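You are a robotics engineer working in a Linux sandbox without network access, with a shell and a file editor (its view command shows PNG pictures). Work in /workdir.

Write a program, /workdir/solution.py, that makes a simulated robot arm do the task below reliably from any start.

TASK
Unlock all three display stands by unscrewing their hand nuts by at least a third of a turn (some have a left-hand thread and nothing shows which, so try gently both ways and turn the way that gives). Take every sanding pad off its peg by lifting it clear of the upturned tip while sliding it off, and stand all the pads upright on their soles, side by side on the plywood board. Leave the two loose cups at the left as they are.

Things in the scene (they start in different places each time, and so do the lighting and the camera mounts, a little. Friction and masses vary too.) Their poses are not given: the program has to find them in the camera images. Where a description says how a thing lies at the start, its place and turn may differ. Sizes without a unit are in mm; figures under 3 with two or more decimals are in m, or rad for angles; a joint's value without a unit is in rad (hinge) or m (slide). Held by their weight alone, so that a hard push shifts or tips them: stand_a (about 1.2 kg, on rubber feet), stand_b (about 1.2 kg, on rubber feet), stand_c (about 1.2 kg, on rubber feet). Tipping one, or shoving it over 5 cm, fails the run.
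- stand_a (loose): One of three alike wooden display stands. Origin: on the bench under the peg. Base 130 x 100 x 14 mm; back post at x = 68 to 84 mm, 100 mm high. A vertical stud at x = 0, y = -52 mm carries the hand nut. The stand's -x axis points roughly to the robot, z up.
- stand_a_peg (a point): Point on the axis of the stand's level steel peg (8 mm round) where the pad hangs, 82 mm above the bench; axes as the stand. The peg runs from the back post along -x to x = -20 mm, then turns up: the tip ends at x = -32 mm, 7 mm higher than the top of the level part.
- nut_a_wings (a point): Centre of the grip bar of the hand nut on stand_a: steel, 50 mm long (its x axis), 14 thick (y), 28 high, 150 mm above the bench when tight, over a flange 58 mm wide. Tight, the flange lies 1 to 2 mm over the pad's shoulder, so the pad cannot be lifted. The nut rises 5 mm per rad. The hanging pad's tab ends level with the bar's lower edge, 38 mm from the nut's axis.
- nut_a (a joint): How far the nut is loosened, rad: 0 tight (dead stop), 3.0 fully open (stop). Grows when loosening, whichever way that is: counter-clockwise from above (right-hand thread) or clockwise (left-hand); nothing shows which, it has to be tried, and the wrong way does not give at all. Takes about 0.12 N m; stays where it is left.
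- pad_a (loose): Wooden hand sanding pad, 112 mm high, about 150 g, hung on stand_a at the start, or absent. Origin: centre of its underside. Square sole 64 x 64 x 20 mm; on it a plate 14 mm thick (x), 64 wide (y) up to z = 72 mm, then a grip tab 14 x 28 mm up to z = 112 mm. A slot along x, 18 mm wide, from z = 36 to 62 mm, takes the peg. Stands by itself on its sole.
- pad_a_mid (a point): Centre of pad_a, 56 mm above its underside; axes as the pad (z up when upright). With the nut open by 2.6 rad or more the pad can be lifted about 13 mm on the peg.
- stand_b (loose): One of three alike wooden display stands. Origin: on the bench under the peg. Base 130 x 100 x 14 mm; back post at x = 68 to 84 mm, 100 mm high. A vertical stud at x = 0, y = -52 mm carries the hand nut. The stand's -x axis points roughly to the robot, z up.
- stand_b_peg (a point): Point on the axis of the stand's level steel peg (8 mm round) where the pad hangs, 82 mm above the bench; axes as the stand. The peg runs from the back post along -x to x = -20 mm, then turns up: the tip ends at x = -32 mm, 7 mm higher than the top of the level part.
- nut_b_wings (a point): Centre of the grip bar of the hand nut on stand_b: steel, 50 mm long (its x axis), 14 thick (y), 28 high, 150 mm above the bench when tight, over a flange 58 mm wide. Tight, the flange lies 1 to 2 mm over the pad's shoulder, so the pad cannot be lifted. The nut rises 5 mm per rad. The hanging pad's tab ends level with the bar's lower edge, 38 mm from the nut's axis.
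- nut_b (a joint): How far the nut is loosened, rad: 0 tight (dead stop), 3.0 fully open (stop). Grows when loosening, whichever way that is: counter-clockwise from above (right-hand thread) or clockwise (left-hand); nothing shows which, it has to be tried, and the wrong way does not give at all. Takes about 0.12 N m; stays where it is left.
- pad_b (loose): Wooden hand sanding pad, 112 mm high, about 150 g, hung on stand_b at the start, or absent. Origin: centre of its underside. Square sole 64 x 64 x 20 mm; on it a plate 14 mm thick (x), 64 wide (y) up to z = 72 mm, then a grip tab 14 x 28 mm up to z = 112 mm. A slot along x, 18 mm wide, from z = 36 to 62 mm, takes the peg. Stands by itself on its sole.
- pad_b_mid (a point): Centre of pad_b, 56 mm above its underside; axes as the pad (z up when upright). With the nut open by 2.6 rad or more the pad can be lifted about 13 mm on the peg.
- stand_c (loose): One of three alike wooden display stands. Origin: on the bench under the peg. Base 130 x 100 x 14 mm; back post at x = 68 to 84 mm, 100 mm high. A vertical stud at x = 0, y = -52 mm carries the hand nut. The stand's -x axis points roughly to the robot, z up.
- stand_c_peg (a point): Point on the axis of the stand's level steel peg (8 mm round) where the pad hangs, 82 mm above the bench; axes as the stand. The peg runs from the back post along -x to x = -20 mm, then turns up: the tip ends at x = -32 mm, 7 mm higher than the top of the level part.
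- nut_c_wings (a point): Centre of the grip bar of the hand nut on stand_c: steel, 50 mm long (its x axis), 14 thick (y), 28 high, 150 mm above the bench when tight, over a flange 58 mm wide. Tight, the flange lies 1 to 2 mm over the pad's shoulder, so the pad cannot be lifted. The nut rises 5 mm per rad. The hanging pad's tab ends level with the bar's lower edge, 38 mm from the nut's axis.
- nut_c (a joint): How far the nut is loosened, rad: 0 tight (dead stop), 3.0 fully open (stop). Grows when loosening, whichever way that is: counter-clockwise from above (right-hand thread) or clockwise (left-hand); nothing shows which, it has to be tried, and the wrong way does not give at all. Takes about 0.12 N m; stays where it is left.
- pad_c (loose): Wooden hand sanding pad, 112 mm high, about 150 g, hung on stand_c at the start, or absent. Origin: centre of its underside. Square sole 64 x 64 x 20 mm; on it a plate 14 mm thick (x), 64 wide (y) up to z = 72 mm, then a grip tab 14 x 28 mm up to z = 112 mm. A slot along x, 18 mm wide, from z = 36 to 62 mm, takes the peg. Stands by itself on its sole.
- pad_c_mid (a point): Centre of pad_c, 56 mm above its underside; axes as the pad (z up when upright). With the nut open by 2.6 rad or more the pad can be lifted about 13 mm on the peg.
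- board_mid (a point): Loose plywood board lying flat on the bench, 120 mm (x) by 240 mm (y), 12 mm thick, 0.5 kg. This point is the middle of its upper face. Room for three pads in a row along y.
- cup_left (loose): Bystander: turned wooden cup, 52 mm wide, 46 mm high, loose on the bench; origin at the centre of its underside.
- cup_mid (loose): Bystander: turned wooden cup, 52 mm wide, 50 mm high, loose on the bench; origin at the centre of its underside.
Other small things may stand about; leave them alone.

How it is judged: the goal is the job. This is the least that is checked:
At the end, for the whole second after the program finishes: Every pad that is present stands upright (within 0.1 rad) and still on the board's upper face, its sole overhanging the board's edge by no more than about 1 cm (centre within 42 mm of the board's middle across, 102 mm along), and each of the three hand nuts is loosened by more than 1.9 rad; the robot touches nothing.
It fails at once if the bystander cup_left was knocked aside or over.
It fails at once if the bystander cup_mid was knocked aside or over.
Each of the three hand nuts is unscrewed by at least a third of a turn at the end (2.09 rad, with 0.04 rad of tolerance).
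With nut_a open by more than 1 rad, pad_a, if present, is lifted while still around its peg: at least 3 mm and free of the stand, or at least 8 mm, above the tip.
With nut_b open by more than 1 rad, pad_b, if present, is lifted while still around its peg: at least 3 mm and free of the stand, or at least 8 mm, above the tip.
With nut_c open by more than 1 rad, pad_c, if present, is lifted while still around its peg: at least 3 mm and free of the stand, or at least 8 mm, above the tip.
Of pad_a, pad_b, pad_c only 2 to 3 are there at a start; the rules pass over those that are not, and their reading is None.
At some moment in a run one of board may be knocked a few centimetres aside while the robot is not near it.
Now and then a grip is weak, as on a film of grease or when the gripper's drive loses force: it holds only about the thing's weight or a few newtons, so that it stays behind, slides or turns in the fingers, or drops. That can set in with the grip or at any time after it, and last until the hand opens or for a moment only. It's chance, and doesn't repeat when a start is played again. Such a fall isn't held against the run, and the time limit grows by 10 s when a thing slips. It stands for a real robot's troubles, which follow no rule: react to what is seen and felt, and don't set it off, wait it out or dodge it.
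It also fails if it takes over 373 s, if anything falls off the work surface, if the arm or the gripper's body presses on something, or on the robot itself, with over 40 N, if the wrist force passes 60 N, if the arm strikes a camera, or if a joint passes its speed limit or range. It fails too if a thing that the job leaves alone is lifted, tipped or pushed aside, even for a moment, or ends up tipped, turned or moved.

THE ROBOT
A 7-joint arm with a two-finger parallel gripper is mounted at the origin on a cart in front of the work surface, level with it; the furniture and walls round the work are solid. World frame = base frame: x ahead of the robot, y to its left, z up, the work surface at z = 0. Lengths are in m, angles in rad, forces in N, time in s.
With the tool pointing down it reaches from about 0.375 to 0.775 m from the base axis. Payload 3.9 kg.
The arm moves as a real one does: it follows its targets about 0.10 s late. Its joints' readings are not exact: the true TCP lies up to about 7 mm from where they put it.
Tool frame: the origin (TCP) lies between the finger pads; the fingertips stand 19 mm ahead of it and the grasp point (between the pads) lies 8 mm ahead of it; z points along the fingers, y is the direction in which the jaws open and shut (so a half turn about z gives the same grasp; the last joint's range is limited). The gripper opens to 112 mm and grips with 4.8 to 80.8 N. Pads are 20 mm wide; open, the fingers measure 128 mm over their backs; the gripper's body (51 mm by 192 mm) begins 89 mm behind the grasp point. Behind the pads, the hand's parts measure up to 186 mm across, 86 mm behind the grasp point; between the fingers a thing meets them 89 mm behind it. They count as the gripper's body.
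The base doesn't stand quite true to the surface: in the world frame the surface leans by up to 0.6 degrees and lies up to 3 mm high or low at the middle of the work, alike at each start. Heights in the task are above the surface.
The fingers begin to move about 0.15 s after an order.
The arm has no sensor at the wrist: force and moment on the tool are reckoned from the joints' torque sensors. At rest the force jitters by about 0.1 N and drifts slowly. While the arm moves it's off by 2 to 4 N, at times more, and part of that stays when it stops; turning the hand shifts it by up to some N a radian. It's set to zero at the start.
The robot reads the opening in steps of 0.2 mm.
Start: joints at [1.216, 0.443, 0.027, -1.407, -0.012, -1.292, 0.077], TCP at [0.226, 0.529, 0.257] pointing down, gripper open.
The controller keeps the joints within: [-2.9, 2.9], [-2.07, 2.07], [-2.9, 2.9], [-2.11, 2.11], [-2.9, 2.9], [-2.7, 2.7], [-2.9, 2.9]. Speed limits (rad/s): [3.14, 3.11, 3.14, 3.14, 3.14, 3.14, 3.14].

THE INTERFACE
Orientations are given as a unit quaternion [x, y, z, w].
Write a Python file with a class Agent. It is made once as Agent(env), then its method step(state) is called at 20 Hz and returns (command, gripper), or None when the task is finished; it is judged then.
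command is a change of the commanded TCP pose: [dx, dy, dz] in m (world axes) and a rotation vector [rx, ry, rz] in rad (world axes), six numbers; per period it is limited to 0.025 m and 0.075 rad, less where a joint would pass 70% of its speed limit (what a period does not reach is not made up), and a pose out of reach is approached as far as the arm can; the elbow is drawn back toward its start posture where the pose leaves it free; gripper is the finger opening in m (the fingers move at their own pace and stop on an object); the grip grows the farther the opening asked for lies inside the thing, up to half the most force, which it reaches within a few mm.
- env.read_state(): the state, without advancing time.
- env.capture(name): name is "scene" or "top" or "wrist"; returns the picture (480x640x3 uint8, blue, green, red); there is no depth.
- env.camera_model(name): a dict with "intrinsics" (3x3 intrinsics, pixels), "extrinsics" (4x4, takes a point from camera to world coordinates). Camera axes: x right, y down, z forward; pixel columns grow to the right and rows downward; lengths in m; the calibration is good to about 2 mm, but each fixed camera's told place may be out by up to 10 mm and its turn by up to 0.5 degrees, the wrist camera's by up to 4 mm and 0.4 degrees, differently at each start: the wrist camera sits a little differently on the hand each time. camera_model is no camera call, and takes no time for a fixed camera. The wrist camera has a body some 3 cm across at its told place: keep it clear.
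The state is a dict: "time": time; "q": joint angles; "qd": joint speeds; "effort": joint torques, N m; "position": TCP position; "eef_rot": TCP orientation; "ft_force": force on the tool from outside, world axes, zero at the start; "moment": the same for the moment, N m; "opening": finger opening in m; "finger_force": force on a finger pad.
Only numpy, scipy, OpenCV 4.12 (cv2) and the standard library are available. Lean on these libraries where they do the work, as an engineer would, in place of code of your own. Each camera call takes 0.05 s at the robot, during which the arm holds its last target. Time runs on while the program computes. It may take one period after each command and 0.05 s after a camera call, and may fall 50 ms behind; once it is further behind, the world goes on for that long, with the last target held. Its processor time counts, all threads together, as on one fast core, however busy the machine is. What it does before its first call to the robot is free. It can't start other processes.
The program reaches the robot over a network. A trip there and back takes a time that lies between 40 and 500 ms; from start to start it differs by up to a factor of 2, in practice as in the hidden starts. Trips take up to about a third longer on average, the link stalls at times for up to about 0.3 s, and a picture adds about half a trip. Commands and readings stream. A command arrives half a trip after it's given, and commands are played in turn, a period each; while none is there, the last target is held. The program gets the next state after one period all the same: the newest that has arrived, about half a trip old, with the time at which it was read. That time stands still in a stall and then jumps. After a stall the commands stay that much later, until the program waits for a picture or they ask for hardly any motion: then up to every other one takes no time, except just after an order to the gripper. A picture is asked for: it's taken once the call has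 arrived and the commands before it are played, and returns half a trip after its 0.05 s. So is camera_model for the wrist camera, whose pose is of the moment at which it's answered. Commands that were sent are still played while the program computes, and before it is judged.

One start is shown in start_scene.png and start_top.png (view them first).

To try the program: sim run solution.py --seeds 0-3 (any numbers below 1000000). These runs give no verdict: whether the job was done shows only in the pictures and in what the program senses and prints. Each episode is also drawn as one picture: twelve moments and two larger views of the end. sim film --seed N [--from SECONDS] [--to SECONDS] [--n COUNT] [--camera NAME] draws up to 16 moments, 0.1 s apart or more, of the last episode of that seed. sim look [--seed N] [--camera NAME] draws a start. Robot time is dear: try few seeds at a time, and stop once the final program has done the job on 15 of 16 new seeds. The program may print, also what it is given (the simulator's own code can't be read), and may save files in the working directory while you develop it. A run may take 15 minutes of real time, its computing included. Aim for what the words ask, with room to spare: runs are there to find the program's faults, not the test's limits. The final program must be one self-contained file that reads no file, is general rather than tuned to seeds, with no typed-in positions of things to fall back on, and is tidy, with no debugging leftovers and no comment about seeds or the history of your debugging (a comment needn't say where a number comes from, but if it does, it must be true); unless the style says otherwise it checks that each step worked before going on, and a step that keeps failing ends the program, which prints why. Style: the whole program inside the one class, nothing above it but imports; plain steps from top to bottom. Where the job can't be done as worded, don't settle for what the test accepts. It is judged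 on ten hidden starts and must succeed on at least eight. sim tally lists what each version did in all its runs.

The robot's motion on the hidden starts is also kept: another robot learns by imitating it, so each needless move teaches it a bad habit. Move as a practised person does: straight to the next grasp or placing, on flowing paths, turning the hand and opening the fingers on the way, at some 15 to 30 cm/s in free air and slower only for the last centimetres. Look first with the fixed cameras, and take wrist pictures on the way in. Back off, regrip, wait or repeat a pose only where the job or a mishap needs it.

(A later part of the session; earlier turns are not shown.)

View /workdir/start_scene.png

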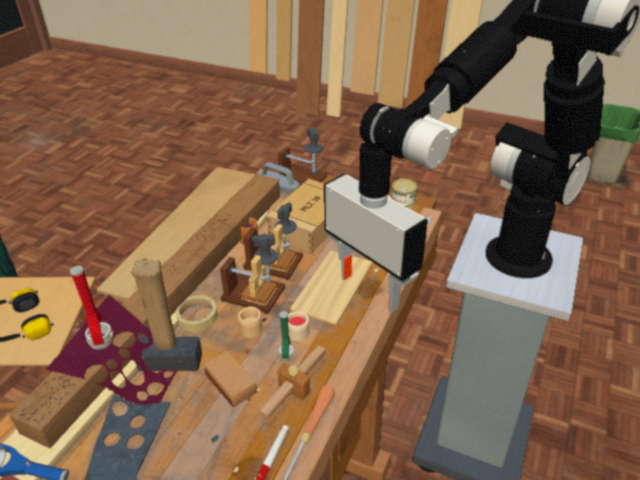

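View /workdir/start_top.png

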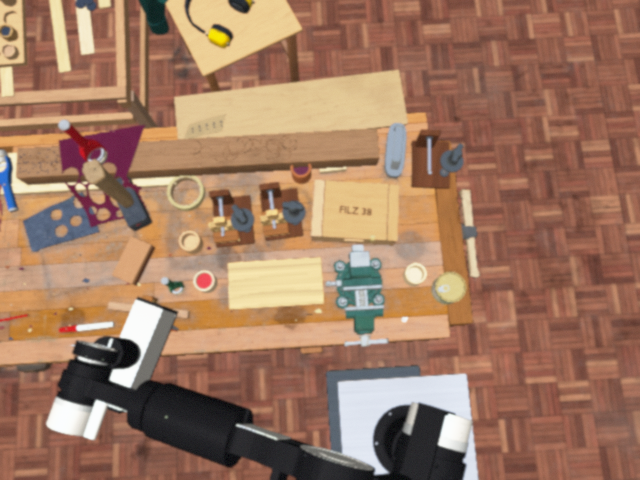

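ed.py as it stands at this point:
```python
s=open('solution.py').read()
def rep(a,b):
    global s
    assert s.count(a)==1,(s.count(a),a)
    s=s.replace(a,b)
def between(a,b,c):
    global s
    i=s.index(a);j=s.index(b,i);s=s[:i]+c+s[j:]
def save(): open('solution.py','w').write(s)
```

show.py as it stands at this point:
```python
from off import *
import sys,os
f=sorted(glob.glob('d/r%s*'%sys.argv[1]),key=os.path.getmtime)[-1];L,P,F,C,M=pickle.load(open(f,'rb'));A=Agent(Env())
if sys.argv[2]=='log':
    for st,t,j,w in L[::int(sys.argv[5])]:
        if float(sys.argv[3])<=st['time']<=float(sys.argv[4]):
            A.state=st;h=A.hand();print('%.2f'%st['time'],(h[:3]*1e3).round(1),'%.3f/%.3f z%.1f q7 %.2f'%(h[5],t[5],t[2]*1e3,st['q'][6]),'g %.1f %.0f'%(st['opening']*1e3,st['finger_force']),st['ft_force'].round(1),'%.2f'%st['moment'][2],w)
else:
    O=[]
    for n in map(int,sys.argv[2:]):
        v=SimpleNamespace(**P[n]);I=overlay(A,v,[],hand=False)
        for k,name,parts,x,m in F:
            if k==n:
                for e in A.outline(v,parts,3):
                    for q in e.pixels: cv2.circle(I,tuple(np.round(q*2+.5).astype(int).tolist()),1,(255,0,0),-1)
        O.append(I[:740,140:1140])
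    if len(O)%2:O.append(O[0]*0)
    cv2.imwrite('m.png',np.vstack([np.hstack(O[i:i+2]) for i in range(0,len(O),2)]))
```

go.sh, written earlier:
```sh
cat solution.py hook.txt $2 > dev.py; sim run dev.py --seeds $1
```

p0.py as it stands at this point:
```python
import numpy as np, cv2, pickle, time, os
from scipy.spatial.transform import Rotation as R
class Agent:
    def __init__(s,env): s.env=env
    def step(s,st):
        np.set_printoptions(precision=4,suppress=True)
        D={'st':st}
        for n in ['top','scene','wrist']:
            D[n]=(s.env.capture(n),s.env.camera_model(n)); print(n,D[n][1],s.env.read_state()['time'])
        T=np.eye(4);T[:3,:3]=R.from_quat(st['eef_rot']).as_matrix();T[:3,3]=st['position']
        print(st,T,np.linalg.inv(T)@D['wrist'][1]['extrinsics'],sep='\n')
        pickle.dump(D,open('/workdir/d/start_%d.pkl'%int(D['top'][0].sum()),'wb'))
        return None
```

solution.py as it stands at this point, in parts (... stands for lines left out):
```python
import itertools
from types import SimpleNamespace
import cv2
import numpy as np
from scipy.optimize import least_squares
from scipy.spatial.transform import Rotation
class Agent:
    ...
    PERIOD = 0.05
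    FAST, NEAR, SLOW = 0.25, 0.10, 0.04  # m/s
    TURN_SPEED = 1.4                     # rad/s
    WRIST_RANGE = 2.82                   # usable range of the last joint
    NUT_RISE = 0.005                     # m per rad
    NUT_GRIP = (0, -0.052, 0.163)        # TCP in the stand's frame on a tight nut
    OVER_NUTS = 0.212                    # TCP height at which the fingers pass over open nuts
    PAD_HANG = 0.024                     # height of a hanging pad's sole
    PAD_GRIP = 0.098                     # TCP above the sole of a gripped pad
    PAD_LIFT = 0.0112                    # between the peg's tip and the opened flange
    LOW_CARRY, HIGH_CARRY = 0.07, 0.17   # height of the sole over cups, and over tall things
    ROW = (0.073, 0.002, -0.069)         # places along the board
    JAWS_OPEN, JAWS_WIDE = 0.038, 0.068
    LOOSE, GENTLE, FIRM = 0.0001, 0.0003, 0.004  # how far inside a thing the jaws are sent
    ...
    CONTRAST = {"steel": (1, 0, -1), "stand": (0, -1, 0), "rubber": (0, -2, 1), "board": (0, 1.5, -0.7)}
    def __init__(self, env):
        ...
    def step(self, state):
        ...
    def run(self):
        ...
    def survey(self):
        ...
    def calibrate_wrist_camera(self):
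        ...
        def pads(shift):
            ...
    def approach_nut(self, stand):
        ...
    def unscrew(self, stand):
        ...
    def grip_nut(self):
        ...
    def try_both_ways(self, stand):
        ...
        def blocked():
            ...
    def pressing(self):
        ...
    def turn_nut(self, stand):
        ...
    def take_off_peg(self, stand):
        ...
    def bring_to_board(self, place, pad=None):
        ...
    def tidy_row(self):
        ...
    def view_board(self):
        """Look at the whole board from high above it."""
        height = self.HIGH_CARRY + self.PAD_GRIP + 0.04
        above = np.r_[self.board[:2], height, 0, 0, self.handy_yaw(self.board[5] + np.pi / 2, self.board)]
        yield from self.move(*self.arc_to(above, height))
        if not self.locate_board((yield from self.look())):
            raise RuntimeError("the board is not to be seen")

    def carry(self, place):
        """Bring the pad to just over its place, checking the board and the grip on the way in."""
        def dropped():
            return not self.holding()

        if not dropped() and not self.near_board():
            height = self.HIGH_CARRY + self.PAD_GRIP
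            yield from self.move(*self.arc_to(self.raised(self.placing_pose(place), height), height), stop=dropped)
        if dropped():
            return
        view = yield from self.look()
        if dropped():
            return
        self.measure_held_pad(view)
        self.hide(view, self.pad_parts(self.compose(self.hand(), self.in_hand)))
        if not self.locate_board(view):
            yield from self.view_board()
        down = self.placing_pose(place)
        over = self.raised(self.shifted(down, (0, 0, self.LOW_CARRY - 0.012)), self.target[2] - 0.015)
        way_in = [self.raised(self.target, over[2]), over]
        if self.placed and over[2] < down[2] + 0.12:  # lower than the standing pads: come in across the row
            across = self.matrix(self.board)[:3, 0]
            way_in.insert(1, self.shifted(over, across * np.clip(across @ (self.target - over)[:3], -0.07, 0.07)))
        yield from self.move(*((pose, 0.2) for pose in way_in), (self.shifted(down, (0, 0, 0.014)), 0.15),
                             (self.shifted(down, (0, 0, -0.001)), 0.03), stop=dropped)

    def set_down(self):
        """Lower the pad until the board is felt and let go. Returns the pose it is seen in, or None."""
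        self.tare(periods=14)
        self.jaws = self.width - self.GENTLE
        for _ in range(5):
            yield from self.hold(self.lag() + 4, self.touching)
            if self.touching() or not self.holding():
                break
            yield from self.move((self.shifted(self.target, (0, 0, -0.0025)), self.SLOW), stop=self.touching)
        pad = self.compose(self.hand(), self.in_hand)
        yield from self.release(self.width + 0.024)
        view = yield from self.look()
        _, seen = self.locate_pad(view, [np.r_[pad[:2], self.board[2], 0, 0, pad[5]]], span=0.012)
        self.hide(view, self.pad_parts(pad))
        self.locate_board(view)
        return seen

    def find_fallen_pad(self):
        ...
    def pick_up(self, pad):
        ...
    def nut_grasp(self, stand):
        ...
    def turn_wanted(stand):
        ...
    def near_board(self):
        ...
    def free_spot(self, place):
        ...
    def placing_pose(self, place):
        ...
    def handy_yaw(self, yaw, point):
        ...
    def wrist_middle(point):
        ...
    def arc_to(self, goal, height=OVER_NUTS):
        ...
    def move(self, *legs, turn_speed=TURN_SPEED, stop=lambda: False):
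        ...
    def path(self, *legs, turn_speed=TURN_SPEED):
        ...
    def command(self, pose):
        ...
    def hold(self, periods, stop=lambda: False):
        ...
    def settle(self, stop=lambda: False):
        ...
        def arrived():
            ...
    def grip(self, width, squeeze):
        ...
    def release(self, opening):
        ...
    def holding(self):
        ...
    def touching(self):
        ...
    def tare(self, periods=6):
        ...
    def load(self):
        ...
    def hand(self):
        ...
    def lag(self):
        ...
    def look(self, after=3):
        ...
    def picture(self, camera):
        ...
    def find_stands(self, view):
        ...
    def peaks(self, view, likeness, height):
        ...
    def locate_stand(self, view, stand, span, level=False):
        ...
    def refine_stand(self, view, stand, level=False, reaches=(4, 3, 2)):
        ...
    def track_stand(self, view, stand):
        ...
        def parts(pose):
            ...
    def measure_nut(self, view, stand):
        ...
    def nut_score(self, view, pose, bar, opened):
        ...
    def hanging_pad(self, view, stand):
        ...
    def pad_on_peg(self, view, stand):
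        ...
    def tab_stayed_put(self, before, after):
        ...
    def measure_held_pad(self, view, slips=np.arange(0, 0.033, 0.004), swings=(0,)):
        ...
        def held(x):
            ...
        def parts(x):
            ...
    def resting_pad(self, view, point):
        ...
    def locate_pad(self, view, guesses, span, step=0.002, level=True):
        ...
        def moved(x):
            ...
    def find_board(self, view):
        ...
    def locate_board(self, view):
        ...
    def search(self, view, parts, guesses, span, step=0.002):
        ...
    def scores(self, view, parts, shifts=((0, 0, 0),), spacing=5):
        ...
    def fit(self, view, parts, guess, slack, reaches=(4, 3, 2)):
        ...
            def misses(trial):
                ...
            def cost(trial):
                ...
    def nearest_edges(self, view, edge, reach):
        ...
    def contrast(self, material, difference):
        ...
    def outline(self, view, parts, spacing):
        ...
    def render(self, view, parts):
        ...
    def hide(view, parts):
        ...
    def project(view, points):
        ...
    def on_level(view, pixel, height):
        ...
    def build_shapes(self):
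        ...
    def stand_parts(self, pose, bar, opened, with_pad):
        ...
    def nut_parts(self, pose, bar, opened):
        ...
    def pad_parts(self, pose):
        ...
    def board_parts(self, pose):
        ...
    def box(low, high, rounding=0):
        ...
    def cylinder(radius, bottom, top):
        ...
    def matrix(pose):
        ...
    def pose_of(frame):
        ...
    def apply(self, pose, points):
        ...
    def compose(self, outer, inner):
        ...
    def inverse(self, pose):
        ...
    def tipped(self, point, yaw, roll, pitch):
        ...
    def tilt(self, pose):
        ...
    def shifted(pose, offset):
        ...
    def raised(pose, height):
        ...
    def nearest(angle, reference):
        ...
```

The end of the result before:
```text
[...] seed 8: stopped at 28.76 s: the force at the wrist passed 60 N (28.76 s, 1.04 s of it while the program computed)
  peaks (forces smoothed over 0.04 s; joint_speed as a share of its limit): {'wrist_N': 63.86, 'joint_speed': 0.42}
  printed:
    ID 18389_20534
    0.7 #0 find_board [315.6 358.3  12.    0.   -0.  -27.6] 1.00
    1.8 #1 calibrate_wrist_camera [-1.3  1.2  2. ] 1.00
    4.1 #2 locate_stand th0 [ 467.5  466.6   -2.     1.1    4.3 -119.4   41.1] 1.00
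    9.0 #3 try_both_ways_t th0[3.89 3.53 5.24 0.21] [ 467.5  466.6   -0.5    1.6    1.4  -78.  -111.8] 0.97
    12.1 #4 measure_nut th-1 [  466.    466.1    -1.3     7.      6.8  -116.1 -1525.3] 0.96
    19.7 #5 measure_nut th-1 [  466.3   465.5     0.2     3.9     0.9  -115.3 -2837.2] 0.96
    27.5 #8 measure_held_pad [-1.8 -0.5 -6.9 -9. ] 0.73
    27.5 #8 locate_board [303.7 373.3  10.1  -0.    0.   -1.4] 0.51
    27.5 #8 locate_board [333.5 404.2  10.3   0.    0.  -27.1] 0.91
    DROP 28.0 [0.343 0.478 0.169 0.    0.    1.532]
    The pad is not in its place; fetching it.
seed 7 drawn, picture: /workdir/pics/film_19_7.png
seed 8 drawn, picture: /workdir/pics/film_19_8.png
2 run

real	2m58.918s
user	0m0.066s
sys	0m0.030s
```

```bash
cd /workdir; ls -t d | head -3; sim film --seed 8 --from 27.6 --to 28.76 --n 8 --camera wrist; sim film --seed 7 --from 45.5 --to 56.5 --n 12 --camera wrist; python3 -c "
import cv2,glob,os,numpy as np
f=sorted(glob.glob('pics/part*'),key=os.path.getmtime)[-2:];I=[cv2.imread(x) for x in f];cv2.imwrite('m.png',np.vstack([cv2.resize(i,(1800,i.shape[0]*1800//i.shape[1])) for i in I]))"
```

View /workdir/m.png

```text
r18372_20225.pkl
r18984_20224.pkl
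r21094_19859.pkl
picture: /workdir/pics/part_1_8.png
picture: /workdir/pics/part_2_7.png
```

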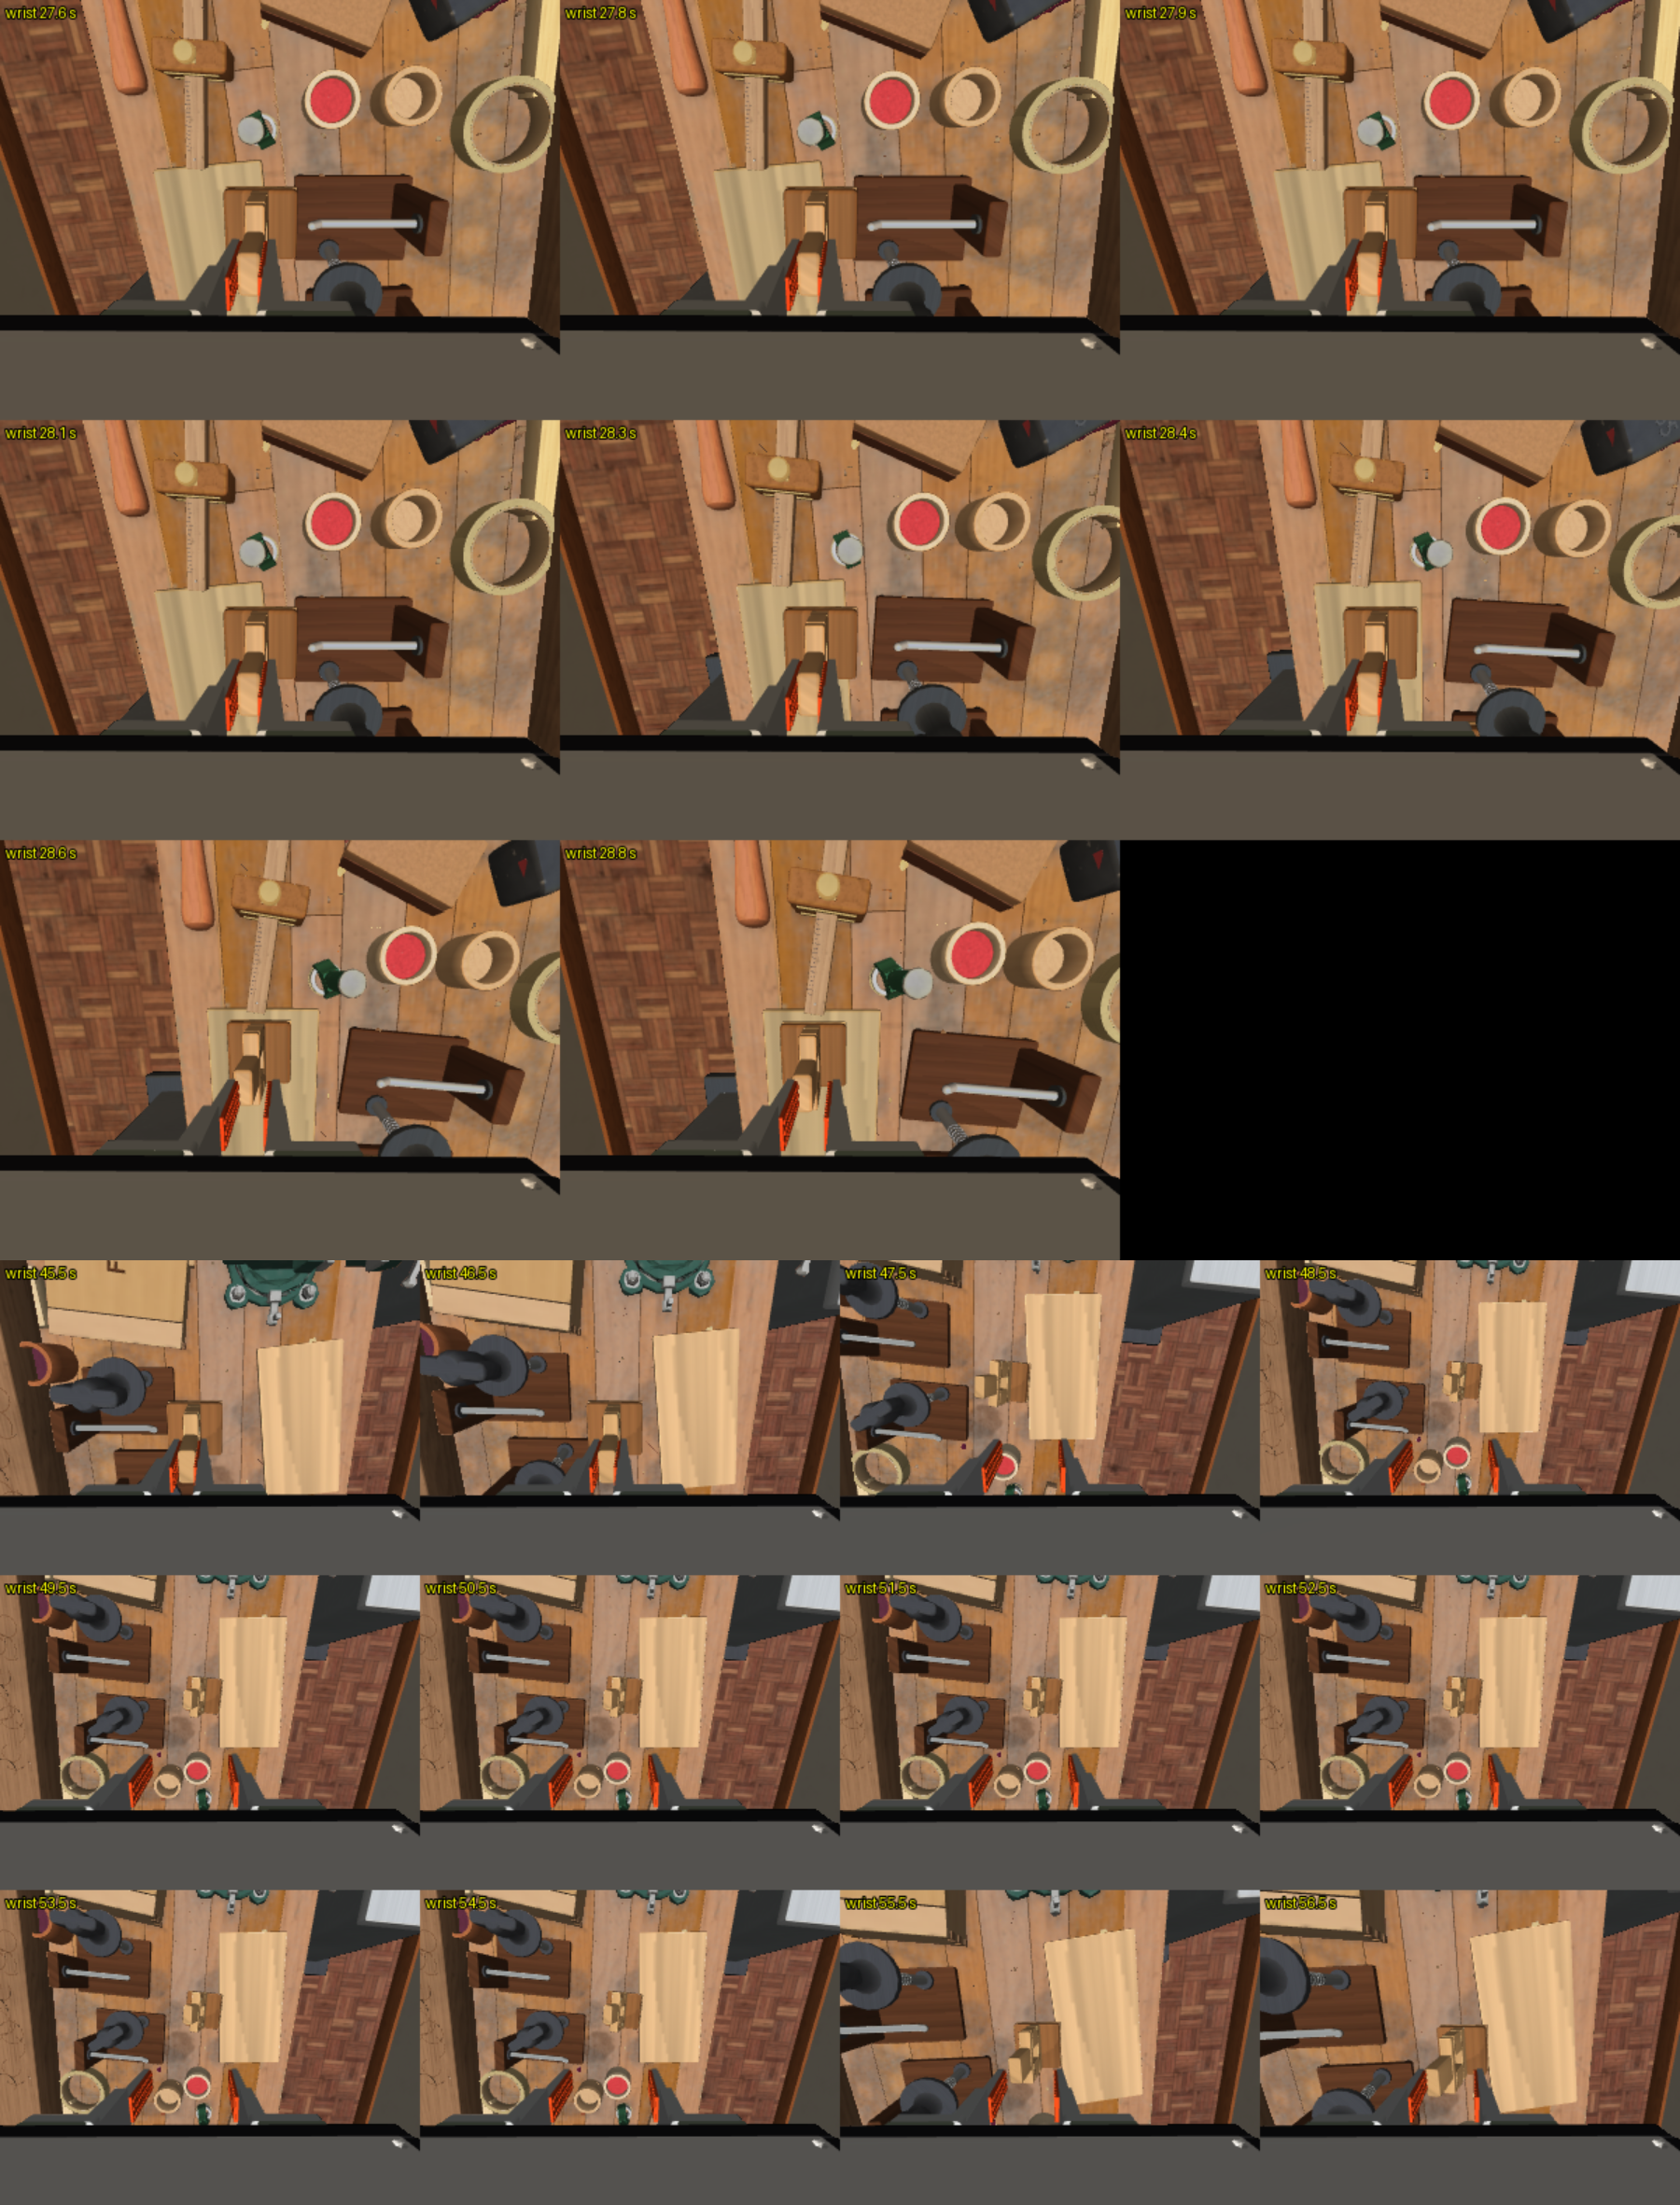

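```bash
cd /workdir; python3 - <<'E'
from ed import *
between("    def carry","    def set_down",'''    def carry(self, place):
        """Bring the pad down to its place, checking the board and the grip on the way in."""
        def dropped():
            return not self.holding()

        def near_place(across, above):
            return self.shifted(self.placing_pose(place), self.matrix(self.board)[:3, :3] @ (across, 0, above))

        if not dropped() and not self.near_board():
            over = near_place(0.03, self.HIGH_CARRY - 0.012)
            yield from self.move(*self.arc_to(over, over[2]), stop=dropped)
        view = None if dropped() else (yield from self.look())
        if dropped():
            return
        self.measure_held_pad(view)
        self.hide(view, self.pad_parts(self.compose(self.hand(), self.in_hand)))
        if not self.locate_board(view):
            yield from self.view_board()
        # Come in across the row and at a slant: clear of the standing pads, and of this one should it drop.
        height = max(self.LOW_CARRY - 0.012, self.target[2] - near_place(0, 0)[2] - 0.015)
        side = np.clip(self.compose(self.inverse(self.board), self.target)[0], 0.03, 0.07)
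        self.tare()
        for pose in self.path((self.raised(self.target, near_place(0, height)[2]), 0.2), (near_place(side, height), 0.2),
                              (near_place(0.03, self.LOW_CARRY - 0.012), 0.2), (near_place(0, 0.03), 0.15),
                              (near_place(0, 0.012), self.NEAR), (near_place(0, -0.001), 0.03)):
            if dropped() or self.load()[2] > 9:
                break
            if pose[2] < near_place(0, 0.05)[2]:
                self.jaws = self.width - self.GENTLE  # the pad then slides rather than strikes
            yield self.command(pose)

''')
rep("        self.tare(periods=14)\n        self.jaws = self.width - self.GENTLE\n","        self.tare(periods=14)\n")
save()
h=open('hook.txt').read().replace("st['ft_force'][2]>48","st['ft_force'][2]>48 or ('pick_up' in s.L[-1][3] and len(s.P)>s.saved)").replace("            pickle.dump","            s.saved=len(s.P);pickle.dump");open('hook.txt','w').write(h)
E
cat > coll.txt <<'E'

Base2=Agent
class Agent(Base2):
    """test harness: drops each pad in a different attitude and photographs it"""
    def tidy_row(s): yield from s.hold(1)
    def bring_to_board(s,place,pad=None):
        s.k=getattr(s,'k',-1)+1;y=s.target[5]
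        if s.k==0: g=np.array([.42,.37,.14,-.95,0,y]);c=(.42,.40)
        if s.k==1: g=np.array([.42,.23,.16,-.95,0,y-np.sign(y)*np.pi/2]);c=(.42,.25)
        if s.k==2: g=np.array([.42,.04,.268,0,0,y]);c=(.42,.03)
        h=np.r_[g[:2],.27,0,0,g[5]]
        yield from s.move(*s.arc_to(h,.27),(s.raised(g,.27),.2),(g,.2),turn_speed=.7)
        yield from s.release(.068)
        yield from s.move((s.raised(g,.27),.2),(h,.2),turn_speed=.7)
        for d,z,a in((.05,.27,0),(0,.2,.8),(0,.2,-.5)):
            yw=g[5]*.5+a
            yield from s.move((np.r_[c-d*np.array([np.cos(yw),np.sin(yw)]),z+.04*(s.k==2),0,0,yw],.2))
            v=yield from s.look();print('PIC',v.n,s.hand()-s.target)
E
sh go.sh 2 coll.txt; python3 show.py 19614 $(python3 - <<'E'
E
) 0 >/dev/null
```

```text
seed 2: ran (96.92 s, 1.67 s of it while the program computed)
  peaks (forces smoothed over 0.04 s; joint_speed as a share of its limit): {'wrist_N': 32.4, 'joint_speed': 0.5}
  printed:
    ID 19614_20948
    0.6 #0 find_board [325.4 352.3  12.    0.   -0.   45. ] 1.00
    1.6 #1 calibrate_wrist_camera [-3.1 -0.7  0.6] 1.00
    4.1 #2 locate_stand th0 [546.7 427.3  -0.5   5.   -0.4 -87.8  -1.4] 0.99
    8.9 #3 try_both_ways_t th0[-7.11 -2.81 29.4  -0.34] [ 548.1  426.5    0.3    7.4   -1.1 -113.4   93.7] 0.95
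    12.4 #4 measure_nut th1 [ 548.3  428.4    0.4   11.     5.4 -113.1 2310.2] 0.95
    19.6 #5 measure_nut th1 [ 547.8  426.3   -0.3    5.6    0.5 -112.8 2827.3] 0.97
    PIC 8 [-0.     0.001  0.001  0.002  0.001 -0.001]
    PIC 9 [-0.001  0.001  0.001  0.002 -0.     0.001]
    PIC 10 [ 0.     0.003 -0.001  0.002 -0.001  0.001]
    39.1 #11 locate_stand th0 [543.1 293.2  -2.5   2.9   0.7 -78.8   1.6] 0.99
    43.6 #12 try_both_ways_t th0[2.26 3.23 0.8  0.09] [543.7 292.1  -0.2   0.5  -0.9 -91.1 -65.8] 0.98
    47.4 #13 measure_nut th-1 [  543.4   296.2    -0.8     8.9     3.5  -121.8 -2716.9] 0.87
    PIC 16 [-0.     0.001  0.001  0.001 -0.002  0.001]
    PIC 17 [-0.001  0.002  0.001  0.    -0.001  0.005]
    PIC 18 [ 0.    -0.    -0.001 -0.001  0.001 -0.003]
    69.1 #19 locate_stand th0 [ 511.  -102.3   -4.    14.7    0.7  227.4   40.7] 0.99
    73.5 #20 try_both_ways_t th0[-1.37  3.9   9.33  0.15] [ 511.1 -102.8   -2.9   18.3   -1.7  222.4  -55.1] 0.94
    76.6 #21 measure_nut th-1 [  511.2  -103.3    -3.3    18.7     3.8   203.6 -2012.8] 0.92
    80.6 #22 measure_nut th-1 [  510.2  -103.3    -4.3    23.2     4.8   142.2 -2787. ] 0.94
    PIC 25 [ 0.001  0.001  0.    -0.001 -0.001  0.001]
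    PIC 26 [-0.001  0.001  0.002  0.    -0.002  0.002]
    PIC 27 [ 0.    -0.002  0.    -0.001 -0.001 -0.005]
    Done: three nuts unscrewed, 0 pads on the board.
    lag 11 {}
seed 2 drawn, picture: /workdir/pics/film_20_2.png
1 run
```

```bash
cd /workdir; cp d/r19614_20948.pkl d/fall.pkl; python3 show.py 19614 log 73.4 80.5 3; python3 show.py 19614 8 9 16 17 25 26
```

View /workdir/m.png

```text
73.79 [ 522.6 -156.2  156.8] -0.258/-0.341 z156.5 q7 0.00 g 14.0 13 [-2.2  2.2 13.6] 0.13 unscrew/turn_nut
73.96 [ 522.6 -156.2  156.8] -0.258/-0.536 z157.5 q7 0.00 g 14.0 13 [-2.3  2.2 13.7] 0.13 unscrew/turn_nut
74.11 [ 522.6 -156.2  157. ] -0.278/-0.746 z158.6 q7 0.02 g 14.0 13 [-2.1  1.3 12.7] 0.18 unscrew/turn_nut
74.26 [ 522.2 -155.5  158. ] -0.385/-0.956 z159.6 q7 0.12 g 14.0 11 [-1.8  0.5 -6. ] 0.09 unscrew/turn_nut
74.38 [ 522.  -156.   159.2] -0.546/-1.166 z160.5 q7 0.27 g 14.0 11 [  0.1   0.7 -10.1] 0.20 unscrew/turn_nut
74.56 [ 522.1 -156.2  160.3] -0.784/-1.376 z161.3 q7 0.48 g 14.0 11 [ -1.8   0.3 -10.6] 0.07 unscrew/turn_nut
74.67 [ 522.2 -156.1  161.1] -0.942/-1.586 z162.2 q7 0.63 g 14.0 11 [ -1.5   0.6 -10. ] 0.11 unscrew/turn_nut
74.86 [ 522.2 -156.3  162.2] -1.198/-1.796 z163.0 q7 0.86 g 14.0 11 [-1.9  1.4 -9.6] 0.05 unscrew/turn_nut
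75.00 [ 522.3 -156.4  163.1] -1.396/-2.006 z163.9 q7 1.04 g 14.0 11 [-2.8  0.8 -9.2] 0.08 unscrew/turn_nut
75.16 [ 522.4 -156.5  164. ] -1.618/-2.216 z164.7 q7 1.25 g 14.0 11 [-1.7  0.9 -6.7] 0.15 unscrew/turn_nut
75.31 [ 522.5 -156.6  165. ] -1.828/-2.216 z164.7 q7 1.44 g 14.0 11 [-1.2  1.  -6.6] 0.17 unscrew/release/hold
75.45 [ 522.7 -156.7  166. ] -2.027/-2.216 z164.7 q7 1.62 g 14.0 11 [-2.   1.1 -4.6] 0.22 unscrew/release/hold
75.58 [ 522.5 -157.   166.7] -2.183/-2.216 z164.7 q7 1.77 g 14.0 11 [-3.1  2.7 -3.3] 0.17 unscrew/release/hold
75.74 [ 522.6 -156.7  166.5] -2.217/-2.216 z164.7 q7 1.81 g 14.8 0 [-2.4 -0.9  0.3] 0.13 unscrew/release/hold
75.91 [ 524.2 -154.3  164.2] -2.215/-2.216 z164.7 q7 1.82 g 32.7 0 [-1.4 -0.5  0.5] 0.12 unscrew/look/hold
76.72 [ 522.8 -155.   165.5] -2.216/-2.215 z165.4 q7 1.85 g 38.0 0 [-1.6  1.  -0.8] 0.02 unscrew/move
76.86 [ 522.9 -155.   165.4] -2.216/-2.211 z168.1 q7 1.85 g 38.0 0 [-1.8  1.2 -0.8] 0.00 unscrew/move
77.05 [ 522.9 -155.1  165.4] -2.216/-2.210 z168.8 q7 1.85 g 38.0 0 [-1.6  1.2 -0.6] 0.01 unscrew/settle/hold
77.18 [ 523.2 -155.6  165.9] -2.214/-2.210 z168.8 q7 1.85 g 38.0 0 [-1.2  0.9 -0.6] 0.03 unscrew/settle/hold
77.35 [ 522.7 -156.9  168.1] -2.211/-2.210 z168.6 q7 1.85 g 38.0 0 [-1.9  0.4  0.2] 0.08 unscrew/grip_nut
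77.46 [ 522.7 -157.3  169.2] -2.211/-2.210 z168.3 q7 1.86 g 38.0 0 [-1.2  1.4 -0.3] -0.04 unscrew/grip_nut
77.61 [ 523.5 -157.4  169.9] -2.210/-2.210 z168.0 q7 1.86 g 38.0 0 [-0.9  0.7 -0.3] 0.00 unscrew/grip_nut
77.80 [ 522.7 -157.   169.5] -2.210/-2.210 z167.7 q7 1.87 g 36.5 0 [-1.2  1.4 -0.2] -0.00 unscrew/grip_nut
77.94 [ 522.  -156.8  169. ] -2.210/-2.210 z167.4 q7 1.87 g 21.5 0 [-1.8  0.8 -0.2] 0.04 unscrew/grip_nut
78.10 [ 522.4 -157.1  169. ] -2.210/-2.210 z167.1 q7 1.88 g 14.0 4 [ 0.5 -0.9 -0.7] 0.06 unscrew/grip_nut
78.16 [ 522.5 -157.3  168.9] -2.210/-2.210 z166.8 q7 1.88 g 14.0 11 [-0.3 -1.1  0.7] 0.13 unscrew/grip_nut
78.39 [ 522.5 -157.4  168.8] -2.210/-2.246 z167.3 q7 1.89 g 14.0 11 [-0.4 -1.3  5.5] 0.10 unscrew/turn_nut
78.53 [ 522.5 -157.5  168.8] -2.210/-2.409 z168.6 q7 1.89 g 14.0 11 [-0.4 -1.6  6.3] 0.13 unscrew/turn_nut
78.69 [ 522.5 -157.6  168.8] -2.210/-2.618 z169.6 q7 1.90 g 14.0 11 [-1.1 -1.3  8.3] 0.13 unscrew/turn_nut
78.82 [ 522.5 -157.5  168.8] -2.221/-2.828 z170.7 q7 1.91 g 14.0 11 [-0.9 -0.4  8. ] 0.18 unscrew/turn_nut
78.97 [ 522.  -157.9  169.3] -2.328/-3.002 z171.6 q7 2.01 g 14.0 11 [0.8 1.3 6.1] 0.23 unscrew/turn_nut
79.14 [ 519.6 -157.9  170.5] -2.547/-3.047 z171.7 q7 2.21 g 14.0 11 [-1.1  1.5 -9.1] 0.14 unscrew/turn_nut
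79.29 [ 519.6 -158.   171.5] -2.756/-3.047 z171.7 q7 2.40 g 14.0 11 [-0.8  1.3 -8.2] 0.16 unscrew/release/hold
79.42 [ 519.7 -158.1  172.3] -2.919/-3.047 z171.7 q7 2.55 g 14.0 11 [-0.3  2.4 -8.2] 0.13 unscrew/release/hold
79.59 [ 519.7 -158.2  172.9] -3.033/-3.047 z171.7 q7 2.66 g 14.0 11 [-1.3  1.8 -6.5] 0.20 unscrew/release/hold
79.72 [ 520.  -158.2  173. ] -3.048/-3.047 z171.7 q7 2.68 g 14.0 11 [-2.   1.1 -9.4] 0.15 unscrew/release/hold
79.90 [ 522.1 -157.7  173.7] -3.051/-3.047 z171.7 q7 2.68 g 21.8 0 [-1.8 -0.3 -1.1] 0.15 unscrew/look/hold
80.05 [ 523.4 -155.1  173. ] -3.045/-3.047 z172.1 q7 2.69 g 36.3 0 [-1.3  1.  -0.6] 0.09 take_off_peg/move
```

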